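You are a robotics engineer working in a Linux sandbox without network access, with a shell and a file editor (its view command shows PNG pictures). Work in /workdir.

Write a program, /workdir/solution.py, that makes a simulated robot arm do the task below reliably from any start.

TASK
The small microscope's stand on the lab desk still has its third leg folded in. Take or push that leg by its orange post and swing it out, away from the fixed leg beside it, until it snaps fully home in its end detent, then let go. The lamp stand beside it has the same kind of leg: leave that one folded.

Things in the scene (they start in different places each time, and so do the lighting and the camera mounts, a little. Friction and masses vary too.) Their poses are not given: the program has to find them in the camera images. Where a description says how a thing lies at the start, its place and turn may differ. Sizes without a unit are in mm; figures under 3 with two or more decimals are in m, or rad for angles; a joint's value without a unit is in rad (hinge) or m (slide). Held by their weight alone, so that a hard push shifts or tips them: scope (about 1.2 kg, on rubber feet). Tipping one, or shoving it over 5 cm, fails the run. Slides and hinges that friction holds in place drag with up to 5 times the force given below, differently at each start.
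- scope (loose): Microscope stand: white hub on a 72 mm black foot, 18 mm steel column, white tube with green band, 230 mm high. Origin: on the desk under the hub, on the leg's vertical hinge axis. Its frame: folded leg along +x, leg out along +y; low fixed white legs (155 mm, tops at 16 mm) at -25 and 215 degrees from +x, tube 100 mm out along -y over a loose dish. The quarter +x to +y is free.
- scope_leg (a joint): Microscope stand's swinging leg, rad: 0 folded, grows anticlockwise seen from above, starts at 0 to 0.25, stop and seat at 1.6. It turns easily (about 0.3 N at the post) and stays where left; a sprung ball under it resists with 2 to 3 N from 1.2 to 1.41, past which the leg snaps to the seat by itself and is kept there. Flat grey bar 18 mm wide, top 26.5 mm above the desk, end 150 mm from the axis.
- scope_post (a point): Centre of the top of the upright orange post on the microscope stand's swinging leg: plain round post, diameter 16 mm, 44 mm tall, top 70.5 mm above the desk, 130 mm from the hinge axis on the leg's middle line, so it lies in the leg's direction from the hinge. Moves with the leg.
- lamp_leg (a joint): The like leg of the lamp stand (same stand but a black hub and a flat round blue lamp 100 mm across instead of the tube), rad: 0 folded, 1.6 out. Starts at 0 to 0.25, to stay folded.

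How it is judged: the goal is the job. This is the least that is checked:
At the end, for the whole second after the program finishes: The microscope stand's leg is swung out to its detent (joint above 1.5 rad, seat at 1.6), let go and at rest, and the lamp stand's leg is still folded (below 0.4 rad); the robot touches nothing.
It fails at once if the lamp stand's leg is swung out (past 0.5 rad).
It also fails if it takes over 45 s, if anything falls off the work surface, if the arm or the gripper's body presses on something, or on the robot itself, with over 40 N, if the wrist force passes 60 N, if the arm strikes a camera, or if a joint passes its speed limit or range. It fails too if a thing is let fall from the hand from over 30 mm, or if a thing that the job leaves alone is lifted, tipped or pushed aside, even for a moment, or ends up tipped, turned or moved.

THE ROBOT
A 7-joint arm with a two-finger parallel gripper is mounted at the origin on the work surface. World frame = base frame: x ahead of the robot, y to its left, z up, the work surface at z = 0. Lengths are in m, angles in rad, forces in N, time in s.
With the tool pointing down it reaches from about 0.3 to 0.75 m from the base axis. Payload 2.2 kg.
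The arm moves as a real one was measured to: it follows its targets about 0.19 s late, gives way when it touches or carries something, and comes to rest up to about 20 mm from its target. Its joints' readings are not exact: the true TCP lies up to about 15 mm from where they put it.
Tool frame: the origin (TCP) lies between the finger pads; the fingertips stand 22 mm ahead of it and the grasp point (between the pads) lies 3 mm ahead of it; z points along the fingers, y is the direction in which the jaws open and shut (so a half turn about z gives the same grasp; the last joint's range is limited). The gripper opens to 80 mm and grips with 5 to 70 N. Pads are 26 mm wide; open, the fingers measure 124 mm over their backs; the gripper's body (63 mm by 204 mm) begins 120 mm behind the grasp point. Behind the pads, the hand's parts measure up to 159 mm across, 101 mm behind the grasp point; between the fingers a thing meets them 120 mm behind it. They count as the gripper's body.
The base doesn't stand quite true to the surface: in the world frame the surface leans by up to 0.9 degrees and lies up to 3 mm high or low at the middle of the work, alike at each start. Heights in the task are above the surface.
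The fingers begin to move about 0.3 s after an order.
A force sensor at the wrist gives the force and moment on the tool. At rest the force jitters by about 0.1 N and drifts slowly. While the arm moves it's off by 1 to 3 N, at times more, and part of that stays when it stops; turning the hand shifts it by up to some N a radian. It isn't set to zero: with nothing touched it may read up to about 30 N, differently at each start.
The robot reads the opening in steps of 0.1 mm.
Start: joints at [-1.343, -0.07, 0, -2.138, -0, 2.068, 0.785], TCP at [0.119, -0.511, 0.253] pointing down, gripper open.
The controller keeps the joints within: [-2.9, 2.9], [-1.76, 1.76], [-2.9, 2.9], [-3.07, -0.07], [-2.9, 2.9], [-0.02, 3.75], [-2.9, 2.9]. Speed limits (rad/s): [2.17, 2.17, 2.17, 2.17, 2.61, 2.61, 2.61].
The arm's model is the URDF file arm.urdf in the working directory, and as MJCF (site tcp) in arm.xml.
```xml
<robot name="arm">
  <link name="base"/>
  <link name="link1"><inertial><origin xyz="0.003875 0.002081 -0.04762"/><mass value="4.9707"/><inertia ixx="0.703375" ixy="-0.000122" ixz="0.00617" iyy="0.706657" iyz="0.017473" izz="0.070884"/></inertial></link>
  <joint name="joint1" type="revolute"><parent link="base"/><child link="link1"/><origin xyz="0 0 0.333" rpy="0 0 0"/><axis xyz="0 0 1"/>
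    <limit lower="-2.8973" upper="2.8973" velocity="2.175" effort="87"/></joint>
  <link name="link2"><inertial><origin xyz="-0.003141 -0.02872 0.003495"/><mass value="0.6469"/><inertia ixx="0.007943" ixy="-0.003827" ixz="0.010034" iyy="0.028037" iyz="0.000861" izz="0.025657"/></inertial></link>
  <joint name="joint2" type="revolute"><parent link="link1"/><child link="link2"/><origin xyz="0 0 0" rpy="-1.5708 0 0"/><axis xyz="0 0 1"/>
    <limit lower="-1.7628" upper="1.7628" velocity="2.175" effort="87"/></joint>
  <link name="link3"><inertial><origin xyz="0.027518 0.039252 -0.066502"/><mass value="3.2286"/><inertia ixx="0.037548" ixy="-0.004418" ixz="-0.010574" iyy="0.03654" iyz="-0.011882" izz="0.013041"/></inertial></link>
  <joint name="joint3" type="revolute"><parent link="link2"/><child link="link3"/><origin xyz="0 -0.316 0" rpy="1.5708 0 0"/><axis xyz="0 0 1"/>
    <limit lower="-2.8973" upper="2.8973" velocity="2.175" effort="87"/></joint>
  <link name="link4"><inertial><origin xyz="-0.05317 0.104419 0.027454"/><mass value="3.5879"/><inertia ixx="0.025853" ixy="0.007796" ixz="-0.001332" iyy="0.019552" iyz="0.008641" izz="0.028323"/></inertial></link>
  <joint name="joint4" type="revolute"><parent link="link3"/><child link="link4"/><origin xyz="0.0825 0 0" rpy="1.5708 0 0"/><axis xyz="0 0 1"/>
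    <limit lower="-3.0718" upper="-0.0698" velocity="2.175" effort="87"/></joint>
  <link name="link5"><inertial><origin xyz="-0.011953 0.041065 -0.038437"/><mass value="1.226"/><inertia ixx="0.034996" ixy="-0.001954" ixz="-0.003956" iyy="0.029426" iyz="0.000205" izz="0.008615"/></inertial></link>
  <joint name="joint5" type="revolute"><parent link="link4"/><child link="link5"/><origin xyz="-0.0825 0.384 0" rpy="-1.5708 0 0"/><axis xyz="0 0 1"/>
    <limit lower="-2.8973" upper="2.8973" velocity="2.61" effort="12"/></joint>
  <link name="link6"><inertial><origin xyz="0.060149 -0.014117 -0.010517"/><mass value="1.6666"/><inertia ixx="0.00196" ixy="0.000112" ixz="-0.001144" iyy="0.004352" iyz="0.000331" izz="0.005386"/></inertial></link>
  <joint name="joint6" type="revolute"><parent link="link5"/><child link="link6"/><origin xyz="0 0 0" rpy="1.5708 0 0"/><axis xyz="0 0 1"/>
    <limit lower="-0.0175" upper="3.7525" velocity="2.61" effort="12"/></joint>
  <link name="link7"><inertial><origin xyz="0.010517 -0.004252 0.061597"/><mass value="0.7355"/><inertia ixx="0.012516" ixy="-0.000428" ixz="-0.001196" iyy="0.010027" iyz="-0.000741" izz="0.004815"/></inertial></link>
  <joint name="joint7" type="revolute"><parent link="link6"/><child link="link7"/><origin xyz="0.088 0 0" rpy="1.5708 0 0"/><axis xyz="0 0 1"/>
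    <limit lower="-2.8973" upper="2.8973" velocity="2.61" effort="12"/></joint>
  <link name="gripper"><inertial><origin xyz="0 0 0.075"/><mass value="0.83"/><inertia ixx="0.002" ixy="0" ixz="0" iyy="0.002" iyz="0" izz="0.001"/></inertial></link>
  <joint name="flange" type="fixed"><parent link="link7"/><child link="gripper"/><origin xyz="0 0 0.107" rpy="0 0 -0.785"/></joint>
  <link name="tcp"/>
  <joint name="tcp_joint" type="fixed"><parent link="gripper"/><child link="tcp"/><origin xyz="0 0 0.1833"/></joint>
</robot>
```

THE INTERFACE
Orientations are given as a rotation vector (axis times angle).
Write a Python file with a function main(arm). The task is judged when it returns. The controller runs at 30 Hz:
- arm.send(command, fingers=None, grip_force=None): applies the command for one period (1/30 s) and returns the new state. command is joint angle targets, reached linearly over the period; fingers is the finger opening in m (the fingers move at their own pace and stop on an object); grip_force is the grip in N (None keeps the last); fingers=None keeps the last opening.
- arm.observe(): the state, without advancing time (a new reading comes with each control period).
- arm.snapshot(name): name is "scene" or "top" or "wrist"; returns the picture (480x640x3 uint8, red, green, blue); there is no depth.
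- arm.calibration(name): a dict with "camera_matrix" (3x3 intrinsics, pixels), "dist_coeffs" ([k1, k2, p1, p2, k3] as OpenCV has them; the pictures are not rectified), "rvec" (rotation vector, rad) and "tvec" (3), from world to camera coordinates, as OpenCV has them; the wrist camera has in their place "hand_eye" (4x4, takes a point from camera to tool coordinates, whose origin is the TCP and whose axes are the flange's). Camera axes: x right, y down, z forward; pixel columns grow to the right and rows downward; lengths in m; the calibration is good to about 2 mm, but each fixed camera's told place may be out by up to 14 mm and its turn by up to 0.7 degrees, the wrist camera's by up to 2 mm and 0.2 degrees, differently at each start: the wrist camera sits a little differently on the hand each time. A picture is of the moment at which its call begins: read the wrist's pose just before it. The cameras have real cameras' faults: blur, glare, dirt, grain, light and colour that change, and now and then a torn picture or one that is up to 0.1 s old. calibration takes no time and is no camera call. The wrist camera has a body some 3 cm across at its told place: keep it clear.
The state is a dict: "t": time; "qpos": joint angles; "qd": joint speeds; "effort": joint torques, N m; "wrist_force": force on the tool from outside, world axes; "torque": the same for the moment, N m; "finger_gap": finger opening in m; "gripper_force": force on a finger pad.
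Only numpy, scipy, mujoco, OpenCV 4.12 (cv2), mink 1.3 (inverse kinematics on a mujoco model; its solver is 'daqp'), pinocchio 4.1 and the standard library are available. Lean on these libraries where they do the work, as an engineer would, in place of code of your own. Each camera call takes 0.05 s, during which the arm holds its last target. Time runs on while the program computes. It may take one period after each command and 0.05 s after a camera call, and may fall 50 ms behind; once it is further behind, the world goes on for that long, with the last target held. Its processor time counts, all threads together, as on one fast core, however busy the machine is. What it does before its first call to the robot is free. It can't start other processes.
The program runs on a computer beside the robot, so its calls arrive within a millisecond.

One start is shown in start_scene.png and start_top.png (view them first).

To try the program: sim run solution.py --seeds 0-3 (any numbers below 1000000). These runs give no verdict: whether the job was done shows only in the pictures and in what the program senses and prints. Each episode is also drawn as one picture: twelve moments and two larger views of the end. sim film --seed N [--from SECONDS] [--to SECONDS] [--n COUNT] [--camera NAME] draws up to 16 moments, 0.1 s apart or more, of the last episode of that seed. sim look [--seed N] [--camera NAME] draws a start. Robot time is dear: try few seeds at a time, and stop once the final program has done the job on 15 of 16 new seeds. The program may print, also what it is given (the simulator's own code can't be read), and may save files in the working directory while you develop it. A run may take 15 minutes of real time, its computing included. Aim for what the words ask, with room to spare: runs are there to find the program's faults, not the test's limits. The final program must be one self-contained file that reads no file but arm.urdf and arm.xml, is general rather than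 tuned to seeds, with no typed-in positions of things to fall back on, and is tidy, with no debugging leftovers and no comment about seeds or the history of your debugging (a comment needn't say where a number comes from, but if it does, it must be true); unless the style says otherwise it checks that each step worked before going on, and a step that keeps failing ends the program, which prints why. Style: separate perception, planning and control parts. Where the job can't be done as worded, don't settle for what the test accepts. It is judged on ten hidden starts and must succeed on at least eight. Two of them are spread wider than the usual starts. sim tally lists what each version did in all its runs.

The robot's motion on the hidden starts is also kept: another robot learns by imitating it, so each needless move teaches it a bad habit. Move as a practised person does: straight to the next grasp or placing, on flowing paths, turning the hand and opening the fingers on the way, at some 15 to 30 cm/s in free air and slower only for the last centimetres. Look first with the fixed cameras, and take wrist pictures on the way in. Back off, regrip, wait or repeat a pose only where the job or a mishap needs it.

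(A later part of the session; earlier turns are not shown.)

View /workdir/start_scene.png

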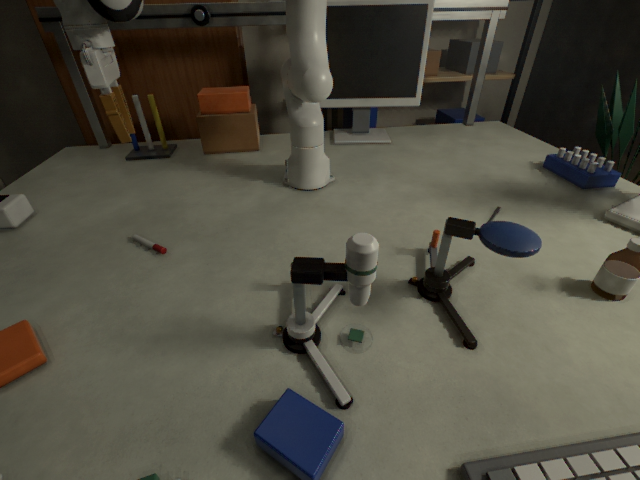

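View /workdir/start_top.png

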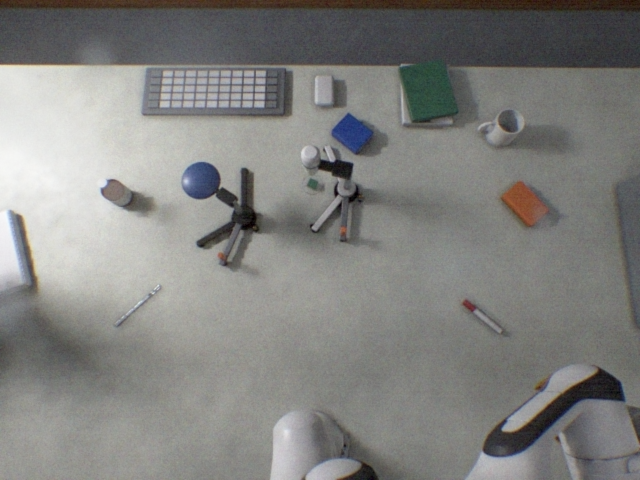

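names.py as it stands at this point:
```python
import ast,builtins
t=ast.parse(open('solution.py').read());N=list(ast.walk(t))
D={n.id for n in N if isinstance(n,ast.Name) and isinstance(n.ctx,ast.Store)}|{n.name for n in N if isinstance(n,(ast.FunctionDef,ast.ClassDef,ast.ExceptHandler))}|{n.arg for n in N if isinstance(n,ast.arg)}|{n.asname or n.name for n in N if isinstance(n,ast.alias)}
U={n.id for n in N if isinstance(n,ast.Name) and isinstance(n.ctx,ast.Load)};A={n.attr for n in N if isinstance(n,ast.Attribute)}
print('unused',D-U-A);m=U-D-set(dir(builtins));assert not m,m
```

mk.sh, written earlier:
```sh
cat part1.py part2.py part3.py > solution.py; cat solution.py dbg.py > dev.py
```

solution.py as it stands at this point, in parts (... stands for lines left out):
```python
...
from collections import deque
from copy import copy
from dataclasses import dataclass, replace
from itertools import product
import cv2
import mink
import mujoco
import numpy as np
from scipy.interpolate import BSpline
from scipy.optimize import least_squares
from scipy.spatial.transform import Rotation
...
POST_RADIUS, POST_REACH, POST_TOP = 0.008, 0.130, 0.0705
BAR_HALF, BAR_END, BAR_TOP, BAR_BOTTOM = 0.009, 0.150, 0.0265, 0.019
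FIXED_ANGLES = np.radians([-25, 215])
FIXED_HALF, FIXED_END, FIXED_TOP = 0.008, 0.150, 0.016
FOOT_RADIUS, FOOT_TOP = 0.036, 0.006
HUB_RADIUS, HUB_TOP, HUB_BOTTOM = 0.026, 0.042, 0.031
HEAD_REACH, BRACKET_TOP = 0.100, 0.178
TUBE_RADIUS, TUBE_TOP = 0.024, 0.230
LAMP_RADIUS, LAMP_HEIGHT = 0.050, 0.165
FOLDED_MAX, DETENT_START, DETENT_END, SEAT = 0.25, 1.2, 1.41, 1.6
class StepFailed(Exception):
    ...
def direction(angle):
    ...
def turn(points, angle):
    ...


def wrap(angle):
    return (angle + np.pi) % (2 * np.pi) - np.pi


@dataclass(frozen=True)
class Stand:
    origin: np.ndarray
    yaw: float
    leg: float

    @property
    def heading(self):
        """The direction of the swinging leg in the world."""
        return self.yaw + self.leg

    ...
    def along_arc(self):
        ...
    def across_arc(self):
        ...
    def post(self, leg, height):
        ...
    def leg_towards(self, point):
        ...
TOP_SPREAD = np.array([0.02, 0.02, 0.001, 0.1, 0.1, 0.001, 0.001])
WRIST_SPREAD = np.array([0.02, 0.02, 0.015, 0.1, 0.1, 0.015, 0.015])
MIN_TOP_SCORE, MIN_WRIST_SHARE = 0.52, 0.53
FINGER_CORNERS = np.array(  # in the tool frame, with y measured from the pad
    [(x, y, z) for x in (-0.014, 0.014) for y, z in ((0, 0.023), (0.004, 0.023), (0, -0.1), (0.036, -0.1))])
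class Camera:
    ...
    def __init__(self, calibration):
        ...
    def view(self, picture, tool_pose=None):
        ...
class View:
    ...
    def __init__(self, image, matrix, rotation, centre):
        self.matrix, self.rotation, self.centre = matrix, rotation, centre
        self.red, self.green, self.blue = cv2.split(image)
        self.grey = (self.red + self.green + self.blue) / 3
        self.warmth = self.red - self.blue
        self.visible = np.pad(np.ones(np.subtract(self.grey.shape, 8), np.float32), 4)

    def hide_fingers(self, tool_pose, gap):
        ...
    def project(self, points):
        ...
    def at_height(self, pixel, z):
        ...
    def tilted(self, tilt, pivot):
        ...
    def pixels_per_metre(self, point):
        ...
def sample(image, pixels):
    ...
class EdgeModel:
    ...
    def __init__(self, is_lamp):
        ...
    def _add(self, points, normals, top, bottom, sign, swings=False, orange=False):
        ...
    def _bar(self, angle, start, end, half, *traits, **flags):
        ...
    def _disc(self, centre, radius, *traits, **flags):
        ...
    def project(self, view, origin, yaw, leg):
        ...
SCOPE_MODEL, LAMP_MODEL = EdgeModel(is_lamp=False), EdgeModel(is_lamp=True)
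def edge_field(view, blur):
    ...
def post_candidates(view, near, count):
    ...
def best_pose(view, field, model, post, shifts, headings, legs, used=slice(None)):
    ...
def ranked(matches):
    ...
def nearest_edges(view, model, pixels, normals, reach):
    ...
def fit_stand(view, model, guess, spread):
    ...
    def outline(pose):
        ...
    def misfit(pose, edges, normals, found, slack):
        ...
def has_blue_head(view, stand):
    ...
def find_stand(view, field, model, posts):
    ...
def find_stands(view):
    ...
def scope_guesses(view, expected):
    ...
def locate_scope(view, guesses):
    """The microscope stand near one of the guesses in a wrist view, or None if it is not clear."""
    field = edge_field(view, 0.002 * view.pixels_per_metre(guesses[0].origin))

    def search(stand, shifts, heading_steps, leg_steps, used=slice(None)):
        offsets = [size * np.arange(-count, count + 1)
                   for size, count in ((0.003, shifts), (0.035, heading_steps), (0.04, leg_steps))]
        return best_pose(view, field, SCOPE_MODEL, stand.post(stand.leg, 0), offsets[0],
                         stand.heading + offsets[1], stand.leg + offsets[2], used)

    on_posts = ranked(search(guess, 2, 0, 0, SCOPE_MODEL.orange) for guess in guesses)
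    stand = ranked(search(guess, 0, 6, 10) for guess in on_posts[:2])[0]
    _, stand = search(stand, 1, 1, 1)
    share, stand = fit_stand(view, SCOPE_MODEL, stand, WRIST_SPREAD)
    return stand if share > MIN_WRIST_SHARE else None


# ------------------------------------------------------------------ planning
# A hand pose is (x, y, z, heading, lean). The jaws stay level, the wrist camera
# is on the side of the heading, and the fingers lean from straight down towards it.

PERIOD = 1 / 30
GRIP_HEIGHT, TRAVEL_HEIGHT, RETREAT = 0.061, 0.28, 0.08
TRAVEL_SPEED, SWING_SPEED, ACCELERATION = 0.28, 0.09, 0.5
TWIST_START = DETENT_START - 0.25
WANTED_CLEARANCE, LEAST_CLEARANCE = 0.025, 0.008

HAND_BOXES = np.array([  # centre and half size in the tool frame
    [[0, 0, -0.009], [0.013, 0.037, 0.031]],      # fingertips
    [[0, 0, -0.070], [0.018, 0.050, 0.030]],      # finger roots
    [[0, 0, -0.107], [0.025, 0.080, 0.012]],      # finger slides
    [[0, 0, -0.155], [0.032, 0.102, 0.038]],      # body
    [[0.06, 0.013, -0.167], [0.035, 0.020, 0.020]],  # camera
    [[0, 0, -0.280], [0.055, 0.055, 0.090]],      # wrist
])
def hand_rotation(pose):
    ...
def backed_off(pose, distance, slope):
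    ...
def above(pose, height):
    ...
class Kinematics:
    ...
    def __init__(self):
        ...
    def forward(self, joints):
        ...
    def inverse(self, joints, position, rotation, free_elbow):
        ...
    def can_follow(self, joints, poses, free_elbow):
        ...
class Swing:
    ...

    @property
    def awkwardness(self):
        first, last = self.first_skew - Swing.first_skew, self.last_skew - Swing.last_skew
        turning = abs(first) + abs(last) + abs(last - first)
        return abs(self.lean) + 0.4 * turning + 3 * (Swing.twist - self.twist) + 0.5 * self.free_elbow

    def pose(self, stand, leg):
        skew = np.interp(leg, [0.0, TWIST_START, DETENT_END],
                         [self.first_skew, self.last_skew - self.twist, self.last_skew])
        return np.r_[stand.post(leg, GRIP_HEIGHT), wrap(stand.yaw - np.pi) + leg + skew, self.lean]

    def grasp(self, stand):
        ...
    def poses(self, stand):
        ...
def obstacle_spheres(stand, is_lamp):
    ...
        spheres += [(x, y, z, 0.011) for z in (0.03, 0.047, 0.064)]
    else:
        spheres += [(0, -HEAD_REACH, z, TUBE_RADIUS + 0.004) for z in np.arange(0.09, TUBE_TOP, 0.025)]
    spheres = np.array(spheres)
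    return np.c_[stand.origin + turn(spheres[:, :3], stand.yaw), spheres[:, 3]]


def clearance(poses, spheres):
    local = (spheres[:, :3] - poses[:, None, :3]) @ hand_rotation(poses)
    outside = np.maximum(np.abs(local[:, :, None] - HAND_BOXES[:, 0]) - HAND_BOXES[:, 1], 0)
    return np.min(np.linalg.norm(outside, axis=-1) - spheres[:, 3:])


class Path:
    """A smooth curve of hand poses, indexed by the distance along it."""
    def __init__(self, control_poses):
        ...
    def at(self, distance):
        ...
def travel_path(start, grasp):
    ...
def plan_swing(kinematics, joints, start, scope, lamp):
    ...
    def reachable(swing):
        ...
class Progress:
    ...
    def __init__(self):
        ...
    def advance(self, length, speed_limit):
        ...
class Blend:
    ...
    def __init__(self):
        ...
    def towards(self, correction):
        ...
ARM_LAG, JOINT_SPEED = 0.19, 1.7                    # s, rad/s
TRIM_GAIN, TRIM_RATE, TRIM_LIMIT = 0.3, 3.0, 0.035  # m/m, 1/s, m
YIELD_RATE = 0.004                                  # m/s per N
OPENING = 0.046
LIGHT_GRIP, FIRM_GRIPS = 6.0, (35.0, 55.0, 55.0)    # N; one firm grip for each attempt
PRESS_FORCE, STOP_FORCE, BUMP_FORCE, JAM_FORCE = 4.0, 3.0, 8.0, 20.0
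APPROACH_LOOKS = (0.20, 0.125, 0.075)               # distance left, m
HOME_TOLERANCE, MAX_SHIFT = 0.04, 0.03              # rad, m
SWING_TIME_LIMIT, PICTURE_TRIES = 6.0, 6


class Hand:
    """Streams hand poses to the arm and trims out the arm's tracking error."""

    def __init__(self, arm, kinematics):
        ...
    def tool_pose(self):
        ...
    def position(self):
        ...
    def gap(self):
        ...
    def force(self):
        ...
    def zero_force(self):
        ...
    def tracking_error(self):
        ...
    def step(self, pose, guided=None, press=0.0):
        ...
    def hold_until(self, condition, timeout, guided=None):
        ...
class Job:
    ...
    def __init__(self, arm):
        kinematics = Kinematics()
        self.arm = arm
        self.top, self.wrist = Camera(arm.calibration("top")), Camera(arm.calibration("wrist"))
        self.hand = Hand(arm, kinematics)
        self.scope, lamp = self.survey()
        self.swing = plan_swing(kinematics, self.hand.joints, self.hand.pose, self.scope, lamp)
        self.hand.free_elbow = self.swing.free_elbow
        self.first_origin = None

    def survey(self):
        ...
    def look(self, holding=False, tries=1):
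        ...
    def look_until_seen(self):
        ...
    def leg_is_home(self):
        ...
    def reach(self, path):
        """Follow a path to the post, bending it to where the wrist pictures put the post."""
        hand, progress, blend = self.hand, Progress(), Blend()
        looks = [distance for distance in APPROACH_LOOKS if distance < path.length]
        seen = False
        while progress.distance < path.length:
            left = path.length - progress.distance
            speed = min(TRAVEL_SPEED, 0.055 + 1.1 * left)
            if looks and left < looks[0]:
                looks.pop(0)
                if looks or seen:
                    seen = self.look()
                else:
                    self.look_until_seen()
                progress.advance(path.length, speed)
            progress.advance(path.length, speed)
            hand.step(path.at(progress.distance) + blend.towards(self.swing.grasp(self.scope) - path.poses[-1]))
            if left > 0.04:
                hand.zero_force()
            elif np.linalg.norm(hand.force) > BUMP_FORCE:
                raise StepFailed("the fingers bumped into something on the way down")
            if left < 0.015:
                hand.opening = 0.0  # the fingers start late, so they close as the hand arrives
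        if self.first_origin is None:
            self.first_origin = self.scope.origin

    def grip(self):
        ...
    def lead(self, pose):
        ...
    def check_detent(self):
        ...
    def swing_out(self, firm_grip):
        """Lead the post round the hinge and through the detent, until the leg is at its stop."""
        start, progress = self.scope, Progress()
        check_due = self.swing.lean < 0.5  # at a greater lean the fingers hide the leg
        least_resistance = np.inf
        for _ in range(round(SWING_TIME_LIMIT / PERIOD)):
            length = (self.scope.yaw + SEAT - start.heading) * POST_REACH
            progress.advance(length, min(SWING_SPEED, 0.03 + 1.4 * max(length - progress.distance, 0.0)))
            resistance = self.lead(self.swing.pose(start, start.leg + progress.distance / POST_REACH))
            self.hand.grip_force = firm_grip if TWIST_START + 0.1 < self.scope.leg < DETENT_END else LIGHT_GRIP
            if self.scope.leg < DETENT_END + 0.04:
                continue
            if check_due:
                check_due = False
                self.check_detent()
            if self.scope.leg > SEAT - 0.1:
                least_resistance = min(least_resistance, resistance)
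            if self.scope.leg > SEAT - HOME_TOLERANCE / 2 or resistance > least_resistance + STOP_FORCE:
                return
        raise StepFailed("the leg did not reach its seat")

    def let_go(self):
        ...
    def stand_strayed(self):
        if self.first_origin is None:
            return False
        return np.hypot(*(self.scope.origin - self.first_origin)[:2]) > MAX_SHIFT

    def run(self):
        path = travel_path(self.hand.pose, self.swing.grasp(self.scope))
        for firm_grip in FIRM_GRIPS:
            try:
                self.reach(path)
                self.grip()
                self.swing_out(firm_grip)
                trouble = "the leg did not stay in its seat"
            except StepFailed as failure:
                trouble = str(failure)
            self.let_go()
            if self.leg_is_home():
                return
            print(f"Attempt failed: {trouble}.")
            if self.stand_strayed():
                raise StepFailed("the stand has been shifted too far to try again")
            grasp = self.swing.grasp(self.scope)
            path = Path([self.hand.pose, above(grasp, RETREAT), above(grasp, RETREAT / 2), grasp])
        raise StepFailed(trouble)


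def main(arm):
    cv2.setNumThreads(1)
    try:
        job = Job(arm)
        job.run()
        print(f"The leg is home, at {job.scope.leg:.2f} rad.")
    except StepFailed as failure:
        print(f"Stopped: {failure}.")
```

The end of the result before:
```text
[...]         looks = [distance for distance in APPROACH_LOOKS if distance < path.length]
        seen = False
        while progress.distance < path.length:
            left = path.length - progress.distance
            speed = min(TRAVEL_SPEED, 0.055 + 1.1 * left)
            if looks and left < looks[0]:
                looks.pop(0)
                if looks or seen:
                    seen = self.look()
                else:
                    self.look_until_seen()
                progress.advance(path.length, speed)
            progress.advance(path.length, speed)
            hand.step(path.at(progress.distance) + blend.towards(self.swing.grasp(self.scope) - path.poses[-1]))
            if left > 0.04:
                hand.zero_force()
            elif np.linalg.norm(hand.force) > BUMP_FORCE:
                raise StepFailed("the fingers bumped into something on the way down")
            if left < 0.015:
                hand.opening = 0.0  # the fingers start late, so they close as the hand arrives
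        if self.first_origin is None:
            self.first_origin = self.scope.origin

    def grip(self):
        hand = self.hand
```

```bash
cd /workdir; python3 - <<'E'
s=open('part3.py').read()
s=s.replace("min(SWING_SPEED, 0.03","min(self.swing.speed, 0.03").replace("PICTURE_TRIES = 6.0, 6","PICTURE_TRIES = 7.5, 6")
s=s.replace("                progress.advance(path.length, speed)\n            progress","                progress.advance(path.length, speed)  # makes up for the picture's time\n            progress")
s=s.replace('''                raise StepFailed("the fingers bumped''','''                hand.step(np.r_[hand.position, hand.pose[3:]])
                raise StepFailed("the fingers bumped''')
s=s.replace("self.first_origin = self.scope.origin","self.first_seen = self.scope").replace("- self.first_origin)","- self.first_seen.origin)").replace("first_origin","first_seen")
s=s.replace("""            if self.leg_is_home():
                return
""","""            if self.leg_is_home():
                turned = self.scope.yaw - (self.first_seen or self.scope).yaw
                print(f"The leg is home at {self.scope.leg:.2f} rad; the stand has turned {turned:.2f} rad.")
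                return
""").replace("""        job = Job(arm)
        job.run()
        print(f"The leg is home, at {job.scope.leg:.2f} rad.")
""","        Job(arm).run()\n")
open('part3.py','w').write(s)
s=open('part2.py').read()
s=s.replace("    def pose(self, stand",'''    @property
    def speed(self):
        """A leaning hand tracks the arc less well, so it goes slower."""
        return SWING_SPEED / (1 + abs(self.lean))

    def pose(self, stand''')
s=s.replace('''def clearance(poses, spheres):
''','''def clearance(poses, spheres):
    """The least distance between the hand, in any of the poses, and the spheres."""
''').replace("0.020]],  # camera","0.020]],  # camera").replace("]],      # ","]],         # ")
open('part2.py','w').write(s)
s=open('part1.py').read()
s=s.replace("self.warmth = self.red - self.blue\n","self.warmth = self.red - self.blue  # high on the post, low on the lamp\n").replace('''    @property
    def heading''','''    @property
    def heading''').replace("class Stand:\n",'class Stand:\n    """The point under a stand\'s hub, the direction of its folded leg, and its leg\'s angle."""\n')
open('part1.py','w').write(s)
E
sh mk.sh; python3 names.py && sed -n '/    def grip(self/,$p' solution.py && sim run solution.py --seeds 2000-2003
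```

```text
unused {'main', '__init__', '_'}
    def grip(self):
        hand = self.hand
        hand.opening = 0.0
        hand.hold_until(lambda: hand.gap < 4 * POST_RADIUS, 1.5)
        hand.zero_force()
        hand.hold_until(lambda: hand.state["gripper_force"] > 0.7 * LIGHT_GRIP, 1.0, np.eye(3))
        if abs(hand.gap - 2 * POST_RADIUS) > 0.005:
            raise StepFailed("the fingers did not close on the post")

    def lead(self, pose):
        """Move the gripped post for one period and follow the leg's angle; gives the force against it."""
        hand = self.hand
        hand.step(pose, self.scope.across_arc, PRESS_FORCE)
        self.scope = replace(self.scope, leg=self.scope.leg_towards(hand.position))
        if hand.gap < POST_RADIUS:
            raise StepFailed("the post slipped out of the fingers")
        if np.linalg.norm(hand.force) > JAM_FORCE:
            raise StepFailed("the leg is jammed")
        return -hand.force @ self.scope.along_arc

    def check_detent(self):
        """See that the leg has turned rather than the stand, and correct the angle still to go."""
        felt = self.scope
        if self.look(holding=True):
            if self.scope.leg < DETENT_START + 0.08:
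                raise StepFailed("the stand slides instead of letting its leg past the detent")
            self.scope = Stand(felt.origin, felt.heading - self.scope.leg, self.scope.leg)

    def swing_out(self, firm_grip):
        """Lead the post round the hinge and through the detent, until the leg is at its stop."""
        start, progress = self.scope, Progress()
        check_due = self.swing.lean < 0.5  # at a greater lean the fingers hide the leg
        least_resistance = np.inf
        for _ in range(round(SWING_TIME_LIMIT / PERIOD)):
            length = (self.scope.yaw + SEAT - start.heading) * POST_REACH
            progress.advance(length, min(self.swing.speed, 0.03 + 1.4 * max(length - progress.distance, 0.0)))
            resistance = self.lead(self.swing.pose(start, start.leg + progress.distance / POST_REACH))
            self.hand.grip_force = firm_grip if TWIST_START + 0.1 < self.scope.leg < DETENT_END else LIGHT_GRIP
            if self.scope.leg < DETENT_END + 0.04:
                continue
            if check_due:
                check_due = False
                self.check_detent()
            if self.scope.leg > SEAT - 0.1:
                least_resistance = min(least_resistance, resistance)
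            if self.scope.leg > SEAT - HOME_TOLERANCE / 2 or resistance > least_resistance + STOP_FORCE:
                return
        raise StepFailed("the leg did not reach its seat")

    def let_go(self):
        """Open the fingers and draw them back along their length."""
        hand, progress = self.hand, Progress()
        hand.opening, hand.grip_force = OPENING, LIGHT_GRIP
        if not hand.hold_until(lambda: hand.gap > 2.5 * POST_RADIUS, 2.0, self.scope.across_arc):
            raise StepFailed("the fingers did not open")
        start = hand.pose
        while progress.distance < RETREAT:
            progress.advance(RETREAT, 0.04 + 2.5 * (RETREAT - progress.distance))
            hand.step(backed_off(start, progress.distance, start[4]))
        hand.hold_until(lambda: np.linalg.norm(hand.position - hand.pose[:3]) < 0.003, 0.3)

    def stand_strayed(self):
        if self.first_seen is None:
            return False
        return np.hypot(*(self.scope.origin - self.first_seen.origin)[:2]) > MAX_SHIFT

    def run(self):
        path = travel_path(self.hand.pose, self.swing.grasp(self.scope))
        for firm_grip in FIRM_GRIPS:
            try:
                self.reach(path)
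                self.grip()
                self.swing_out(firm_grip)
                trouble = "the leg did not stay in its seat"
            except StepFailed as failure:
                trouble = str(failure)
            self.let_go()
            if self.leg_is_home():
                turned = self.scope.yaw - (self.first_seen or self.scope).yaw
                print(f"The leg is home at {self.scope.leg:.2f} rad; the stand has turned {turned:.2f} rad.")
                return
            print(f"Attempt failed: {trouble}.")
            if self.stand_strayed():
                raise StepFailed("the stand has been shifted too far to try again")
            grasp = self.swing.grasp(self.scope)
            path = Path([self.hand.pose, above(grasp, RETREAT), above(grasp, RETREAT / 2), grasp])
        raise StepFailed(trouble)


def main(arm):
    cv2.setNumThreads(1)
    try:
        Job(arm).run()
    except StepFailed as failure:
        print(f"Stopped: {failure}.")
seed 2000: ran (9.58 s, 0.28 s of it while the program computed)
  peaks (forces smoothed over 0.04 s; joint_speed as a share of its limit): {'wrist_N': 5.72, 'joint_speed': 0.53}
  printed:
    The leg is home at 1.59 rad; the stand has turned 0.01 rad.
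seed 2001: ran (9.56 s, 0.29 s of it while the program computed)
  peaks (forces smoothed over 0.04 s; joint_speed as a share of its limit): {'wrist_N': 7.6, 'joint_speed': 0.54}
  printed:
    The leg is home at 1.60 rad; the stand has turned 0.01 rad.
seed 2002: ran (9.32 s, 0.28 s of it while the program computed)
  peaks (forces smoothed over 0.04 s; joint_speed as a share of its limit): {'wrist_N': 7.69, 'joint_speed': 0.54}
  printed:
    The leg is home at 1.59 rad; the stand has turned 0.01 rad.
seed 2003: ran (9.62 s, 0.29 s of it while the program computed)
  peaks (forces smoothed over 0.04 s; joint_speed as a share of its limit): {'wrist_N': 5.42, 'joint_speed': 0.5}
  printed:
    The leg is home at 1.60 rad; the stand has turned 0.00 rad.
seed 2000 drawn, picture: /workdir/pics/film_42_2000.png
seed 2001 drawn, picture: /workdir/pics/film_42_2001.png
seed 2002 drawn, picture: /workdir/pics/film_42_2002.png
seed 2003 drawn, picture: /workdir/pics/film_42_2003.png
4 run
```

```bash
cd /workdir; (sim run solution.py --seeds 2004-2009; sim run solution.py --seeds 125) | grep -v "drawn\|printed" | sed 's/(forces.*limit)//'
```

```text
seed 2004: ran (9.72 s, 0.29 s of it while the program computed)
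  peaks : {'wrist_N': 6.43, 'joint_speed': 0.57}
    The leg is home at 1.59 rad; the stand has turned 0.00 rad.
seed 2005: ran (10.95 s, 0.72 s of it while the program computed)
  peaks : {'wrist_N': 6.39, 'joint_speed': 0.4}
    The leg is home at 1.59 rad; the stand has turned 0.00 rad.
seed 2006: ran (11.12 s, 0.31 s of it while the program computed)
  peaks : {'wrist_N': 4.67, 'joint_speed': 0.58}
    The leg is home at 1.59 rad; the stand has turned 0.02 rad.
seed 2007: ran (9.89 s, 0.33 s of it while the program computed)
  peaks : {'wrist_N': 6.73, 'joint_speed': 0.58}
    The leg is home at 1.59 rad; the stand has turned 0.01 rad.
seed 2008: ran (10.15 s, 0.28 s of it while the program computed)
  peaks : {'wrist_N': 6.36, 'joint_speed': 0.57}
    The leg is home at 1.59 rad; the stand has turned 0.03 rad.
seed 2009: ran (10.7 s, 0.27 s of it while the program computed)
  peaks : {'wrist_N': 6.41, 'joint_speed': 0.57}
    The leg is home at 1.59 rad; the stand has turned 0.00 rad.
6 run
seed 125: ran (13.15 s, 0.67 s of it while the program computed)
  peaks : {'wrist_N': 9.15, 'joint_speed': 0.53}
    The leg is home at 1.59 rad; the stand has turned -0.01 rad.
1 run
```

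```bash
cd /workdir; sim run solution.py --seeds 2010-2015 | grep -v "drawn\|printed" | sed 's/(forces.*limit)//'; python3 - <<'E'
import cv2,glob,numpy as np
T=[]
for s in range(2000,2016):
    im=cv2.imread(glob.glob(f'pics/film_*_{s}.png')[-1]);a=im[:225,:300];b=im[450:675,900:1200]
    d=cv2.convertScaleAbs(cv2.absdiff(a,b),alpha=4)
    t=np.hstack([cv2.resize(im[675:,:600],(400,300)),cv2.resize(np.vstack([b[60:],d[60:]]),(270,300),interpolation=cv2.INTER_AREA)]);cv2.putText(t,str(s),(5,40),0,.7,(0,255,255),2);T.append(t)
T+=[0*t]*2
cv2.imwrite('m.png',np.vstack([np.hstack(T[i:i+3]) for i in range(0,18,3)]))
E
sim tally | tail -8
```

View /workdir/m.png

```text
seed 2010: ran (11.17 s, 0.31 s of it while the program computed)
  peaks : {'wrist_N': 5.01, 'joint_speed': 0.57}
    The leg is home at 1.59 rad; the stand has turned 0.02 rad.
seed 2011: ran (9.88 s, 0.32 s of it while the program computed)
  peaks : {'wrist_N': 6.47, 'joint_speed': 0.55}
    The leg is home at 1.59 rad; the stand has turned 0.01 rad.
seed 2012: ran (11.4 s, 0.3 s of it while the program computed)
  peaks : {'wrist_N': 6.92, 'joint_speed': 0.59}
    The leg is home at 1.59 rad; the stand has turned 0.02 rad.
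seed 2013: ran (9.54 s, 0.31 s of it while the program computed)
  peaks : {'wrist_N': 5.5, 'joint_speed': 0.53}
    The leg is home at 1.60 rad; the stand has turned 0.01 rad.
seed 2014: ran (11.67 s, 0.27 s of it while the program computed)
  peaks : {'wrist_N': 5.38, 'joint_speed': 0.57}
    The leg is home at 1.59 rad; the stand has turned 0.02 rad.
seed 2015: ran (9.59 s, 0.26 s of it while the program computed)
  peaks : {'wrist_N': 5.65, 'joint_speed': 0.51}
    The leg is home at 1.60 rad; the stand has turned -0.00 rad.
6 run
version 10, dev.py: 2 runs, on seeds 121,125; peak wrist force 0 N, highest fall 0 mm, largest shift of a thing to be left alone 0 mm
version 11, dev.py: 2 runs, on seeds 121,125; peak wrist force 7 N, highest fall 0 mm, largest shift of a thing to be left alone 0 mm
version 12, dev.py: 5 runs, on seeds 7-11; peak wrist force 4 N, highest fall 0 mm, largest shift of a thing to be left alone 0 mm
version 13, exp.py: 1 runs, on seeds 1; peak wrist force 10 N, highest fall 0 mm, largest shift of a thing to be left alone 0 mm
version 14, dev.py: 1 runs, on seeds 11; peak wrist force 5 N, highest fall 0 mm, largest shift of a thing to be left alone 0 mm
version 15, dev.py: 4 runs, on seeds 1,11,121,125; peak wrist force 12 N, highest fall 0 mm, largest shift of a thing to be left alone 0 mm
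version 16, exp.py: 1 runs, on seeds 11; peak wrist force 9 N, highest fall 0 mm, largest shift of a thing to be left alone 0 mm
version 17, solution.py as it stands: 17 runs, on seeds 125,2000-2015; peak wrist force 9 N, highest fall 0 mm, largest shift of a thing to be left alone 0 mm
```

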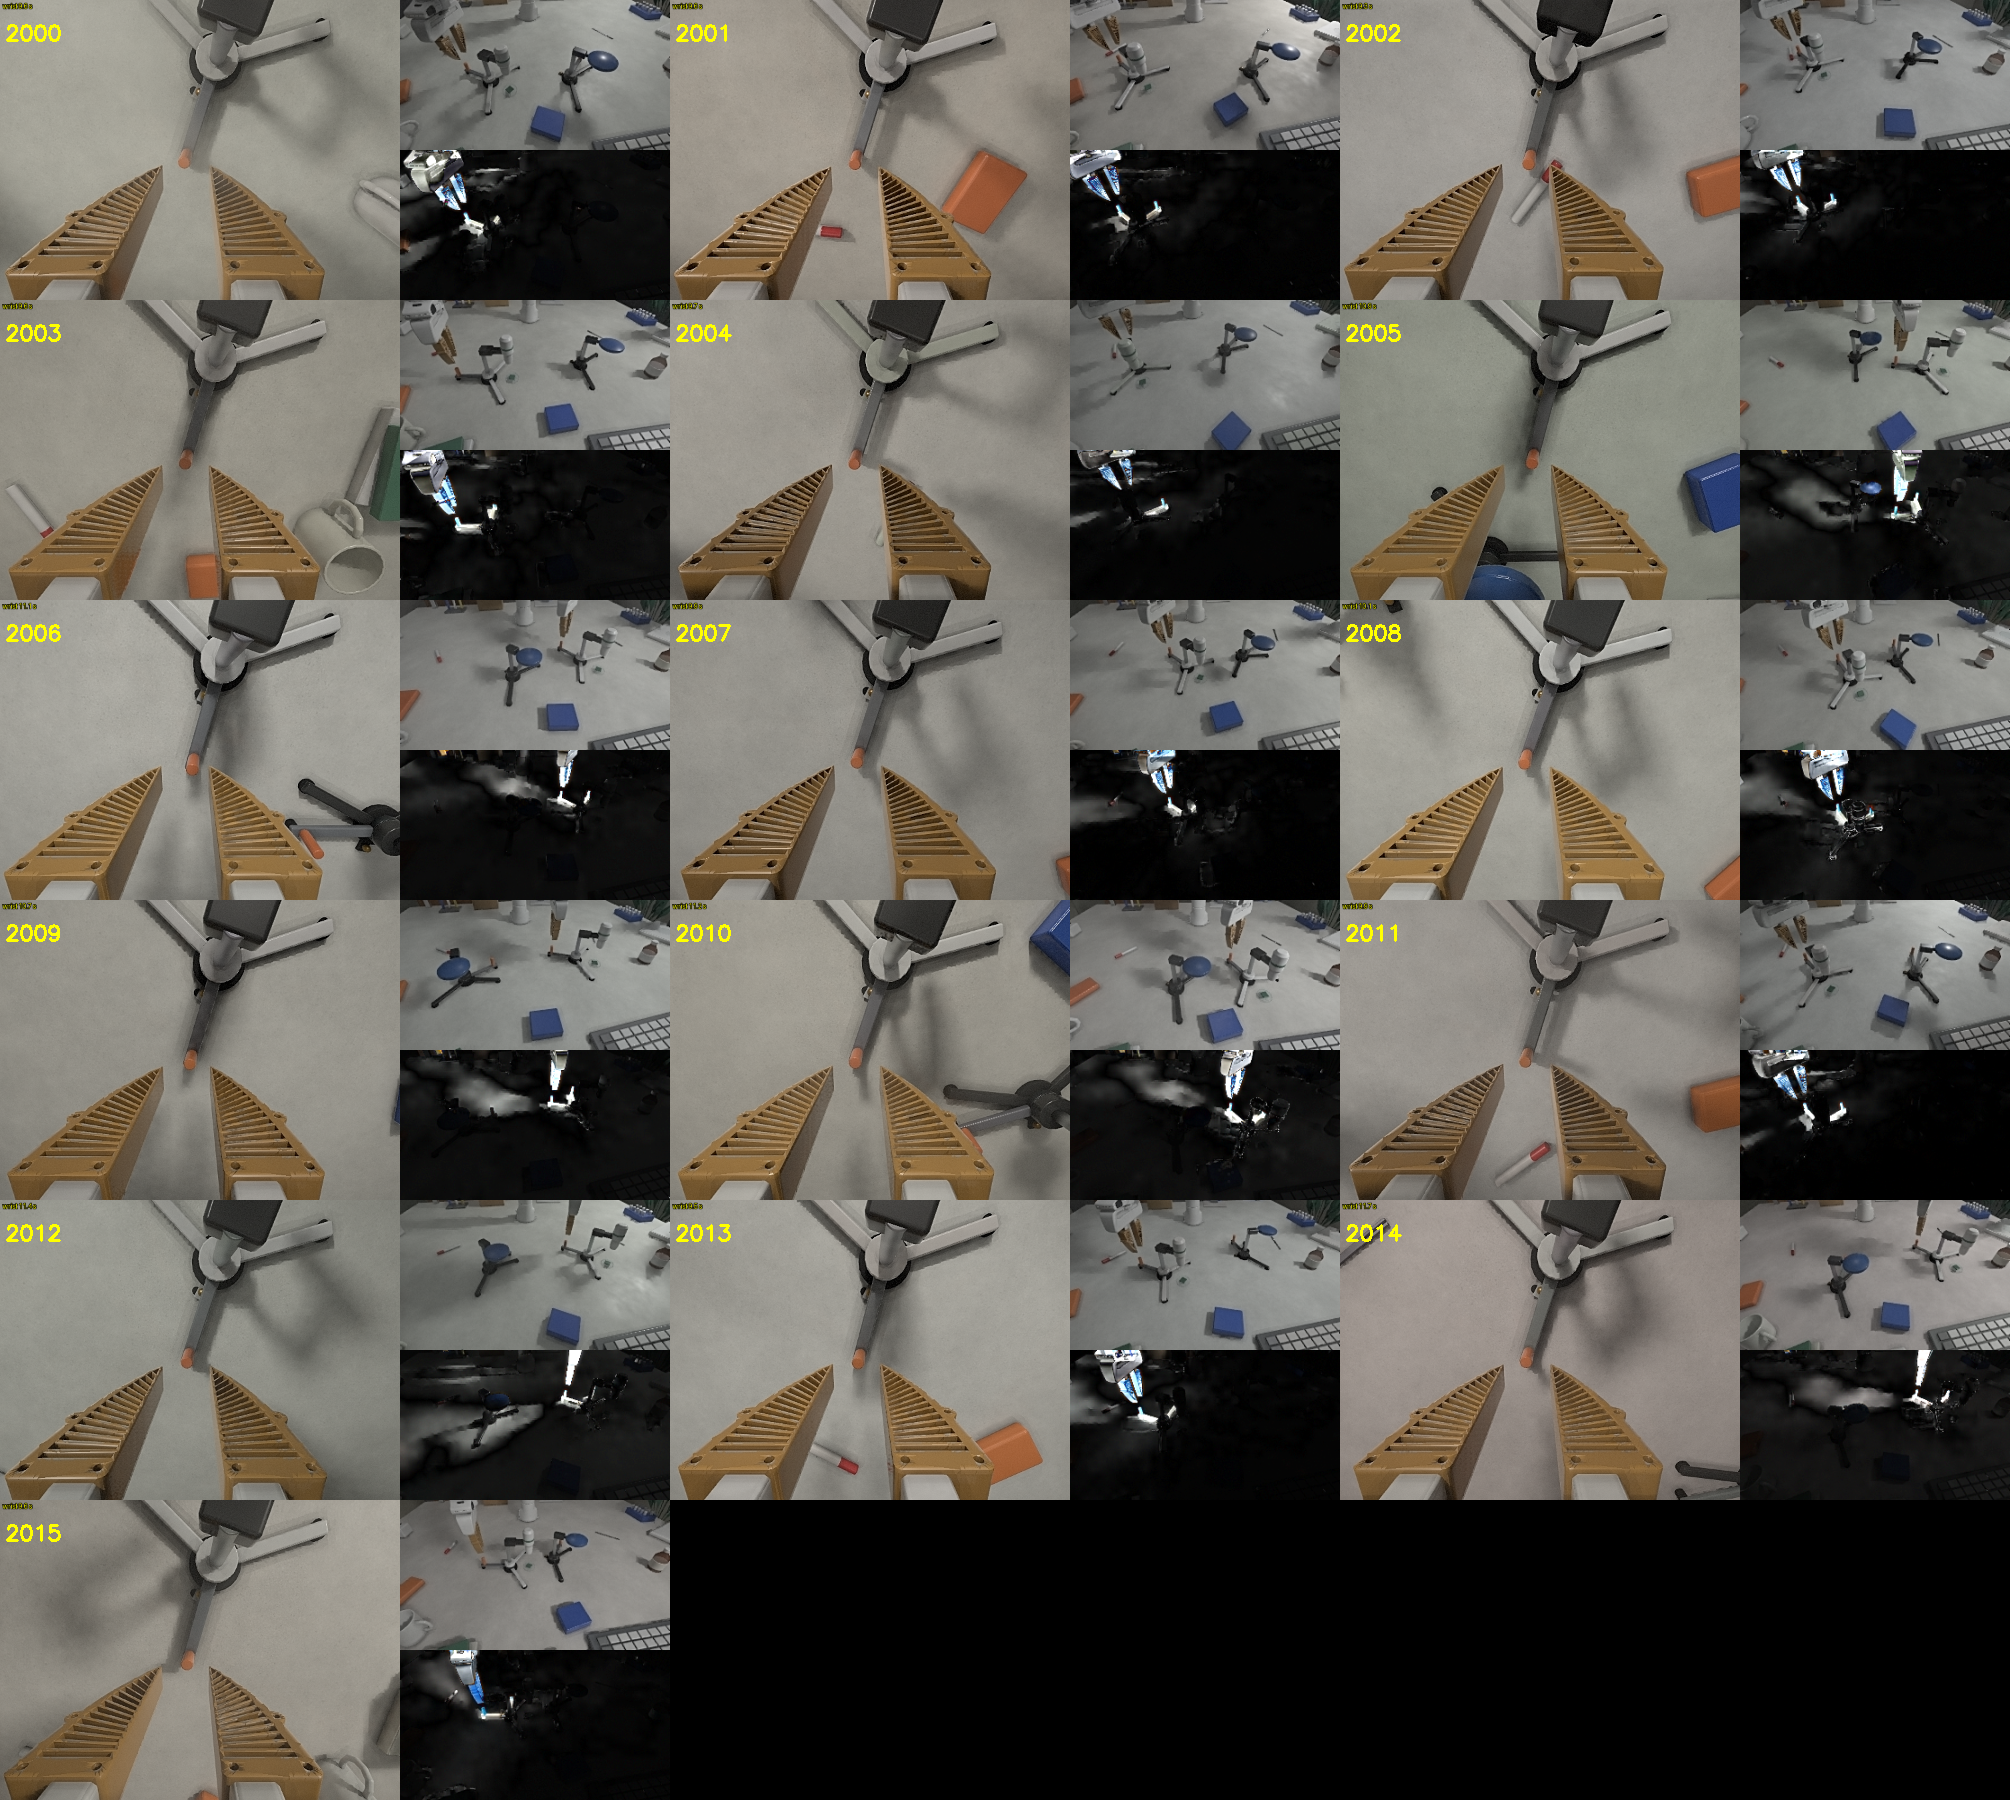

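```bash
cd /workdir; mkdir -p scratch; for f in *.py; do [ $f = solution.py ] || mv $f scratch/; done; mv mk.sh m.png m0.png data looks scratch/; ls; grep -ci "seed\|pickle" solution.py; sim tally | tail -1
```

```text
arm.urdf
arm.xml
pics
scratch
solution.py
start_scene.png
start_top.png
0
version 17, solution.py as it stands: 17 runs, on seeds 125,2000-2015; peak wrist force 9 N, highest fall 0 mm, largest shift of a thing to be left alone 0 mm
```

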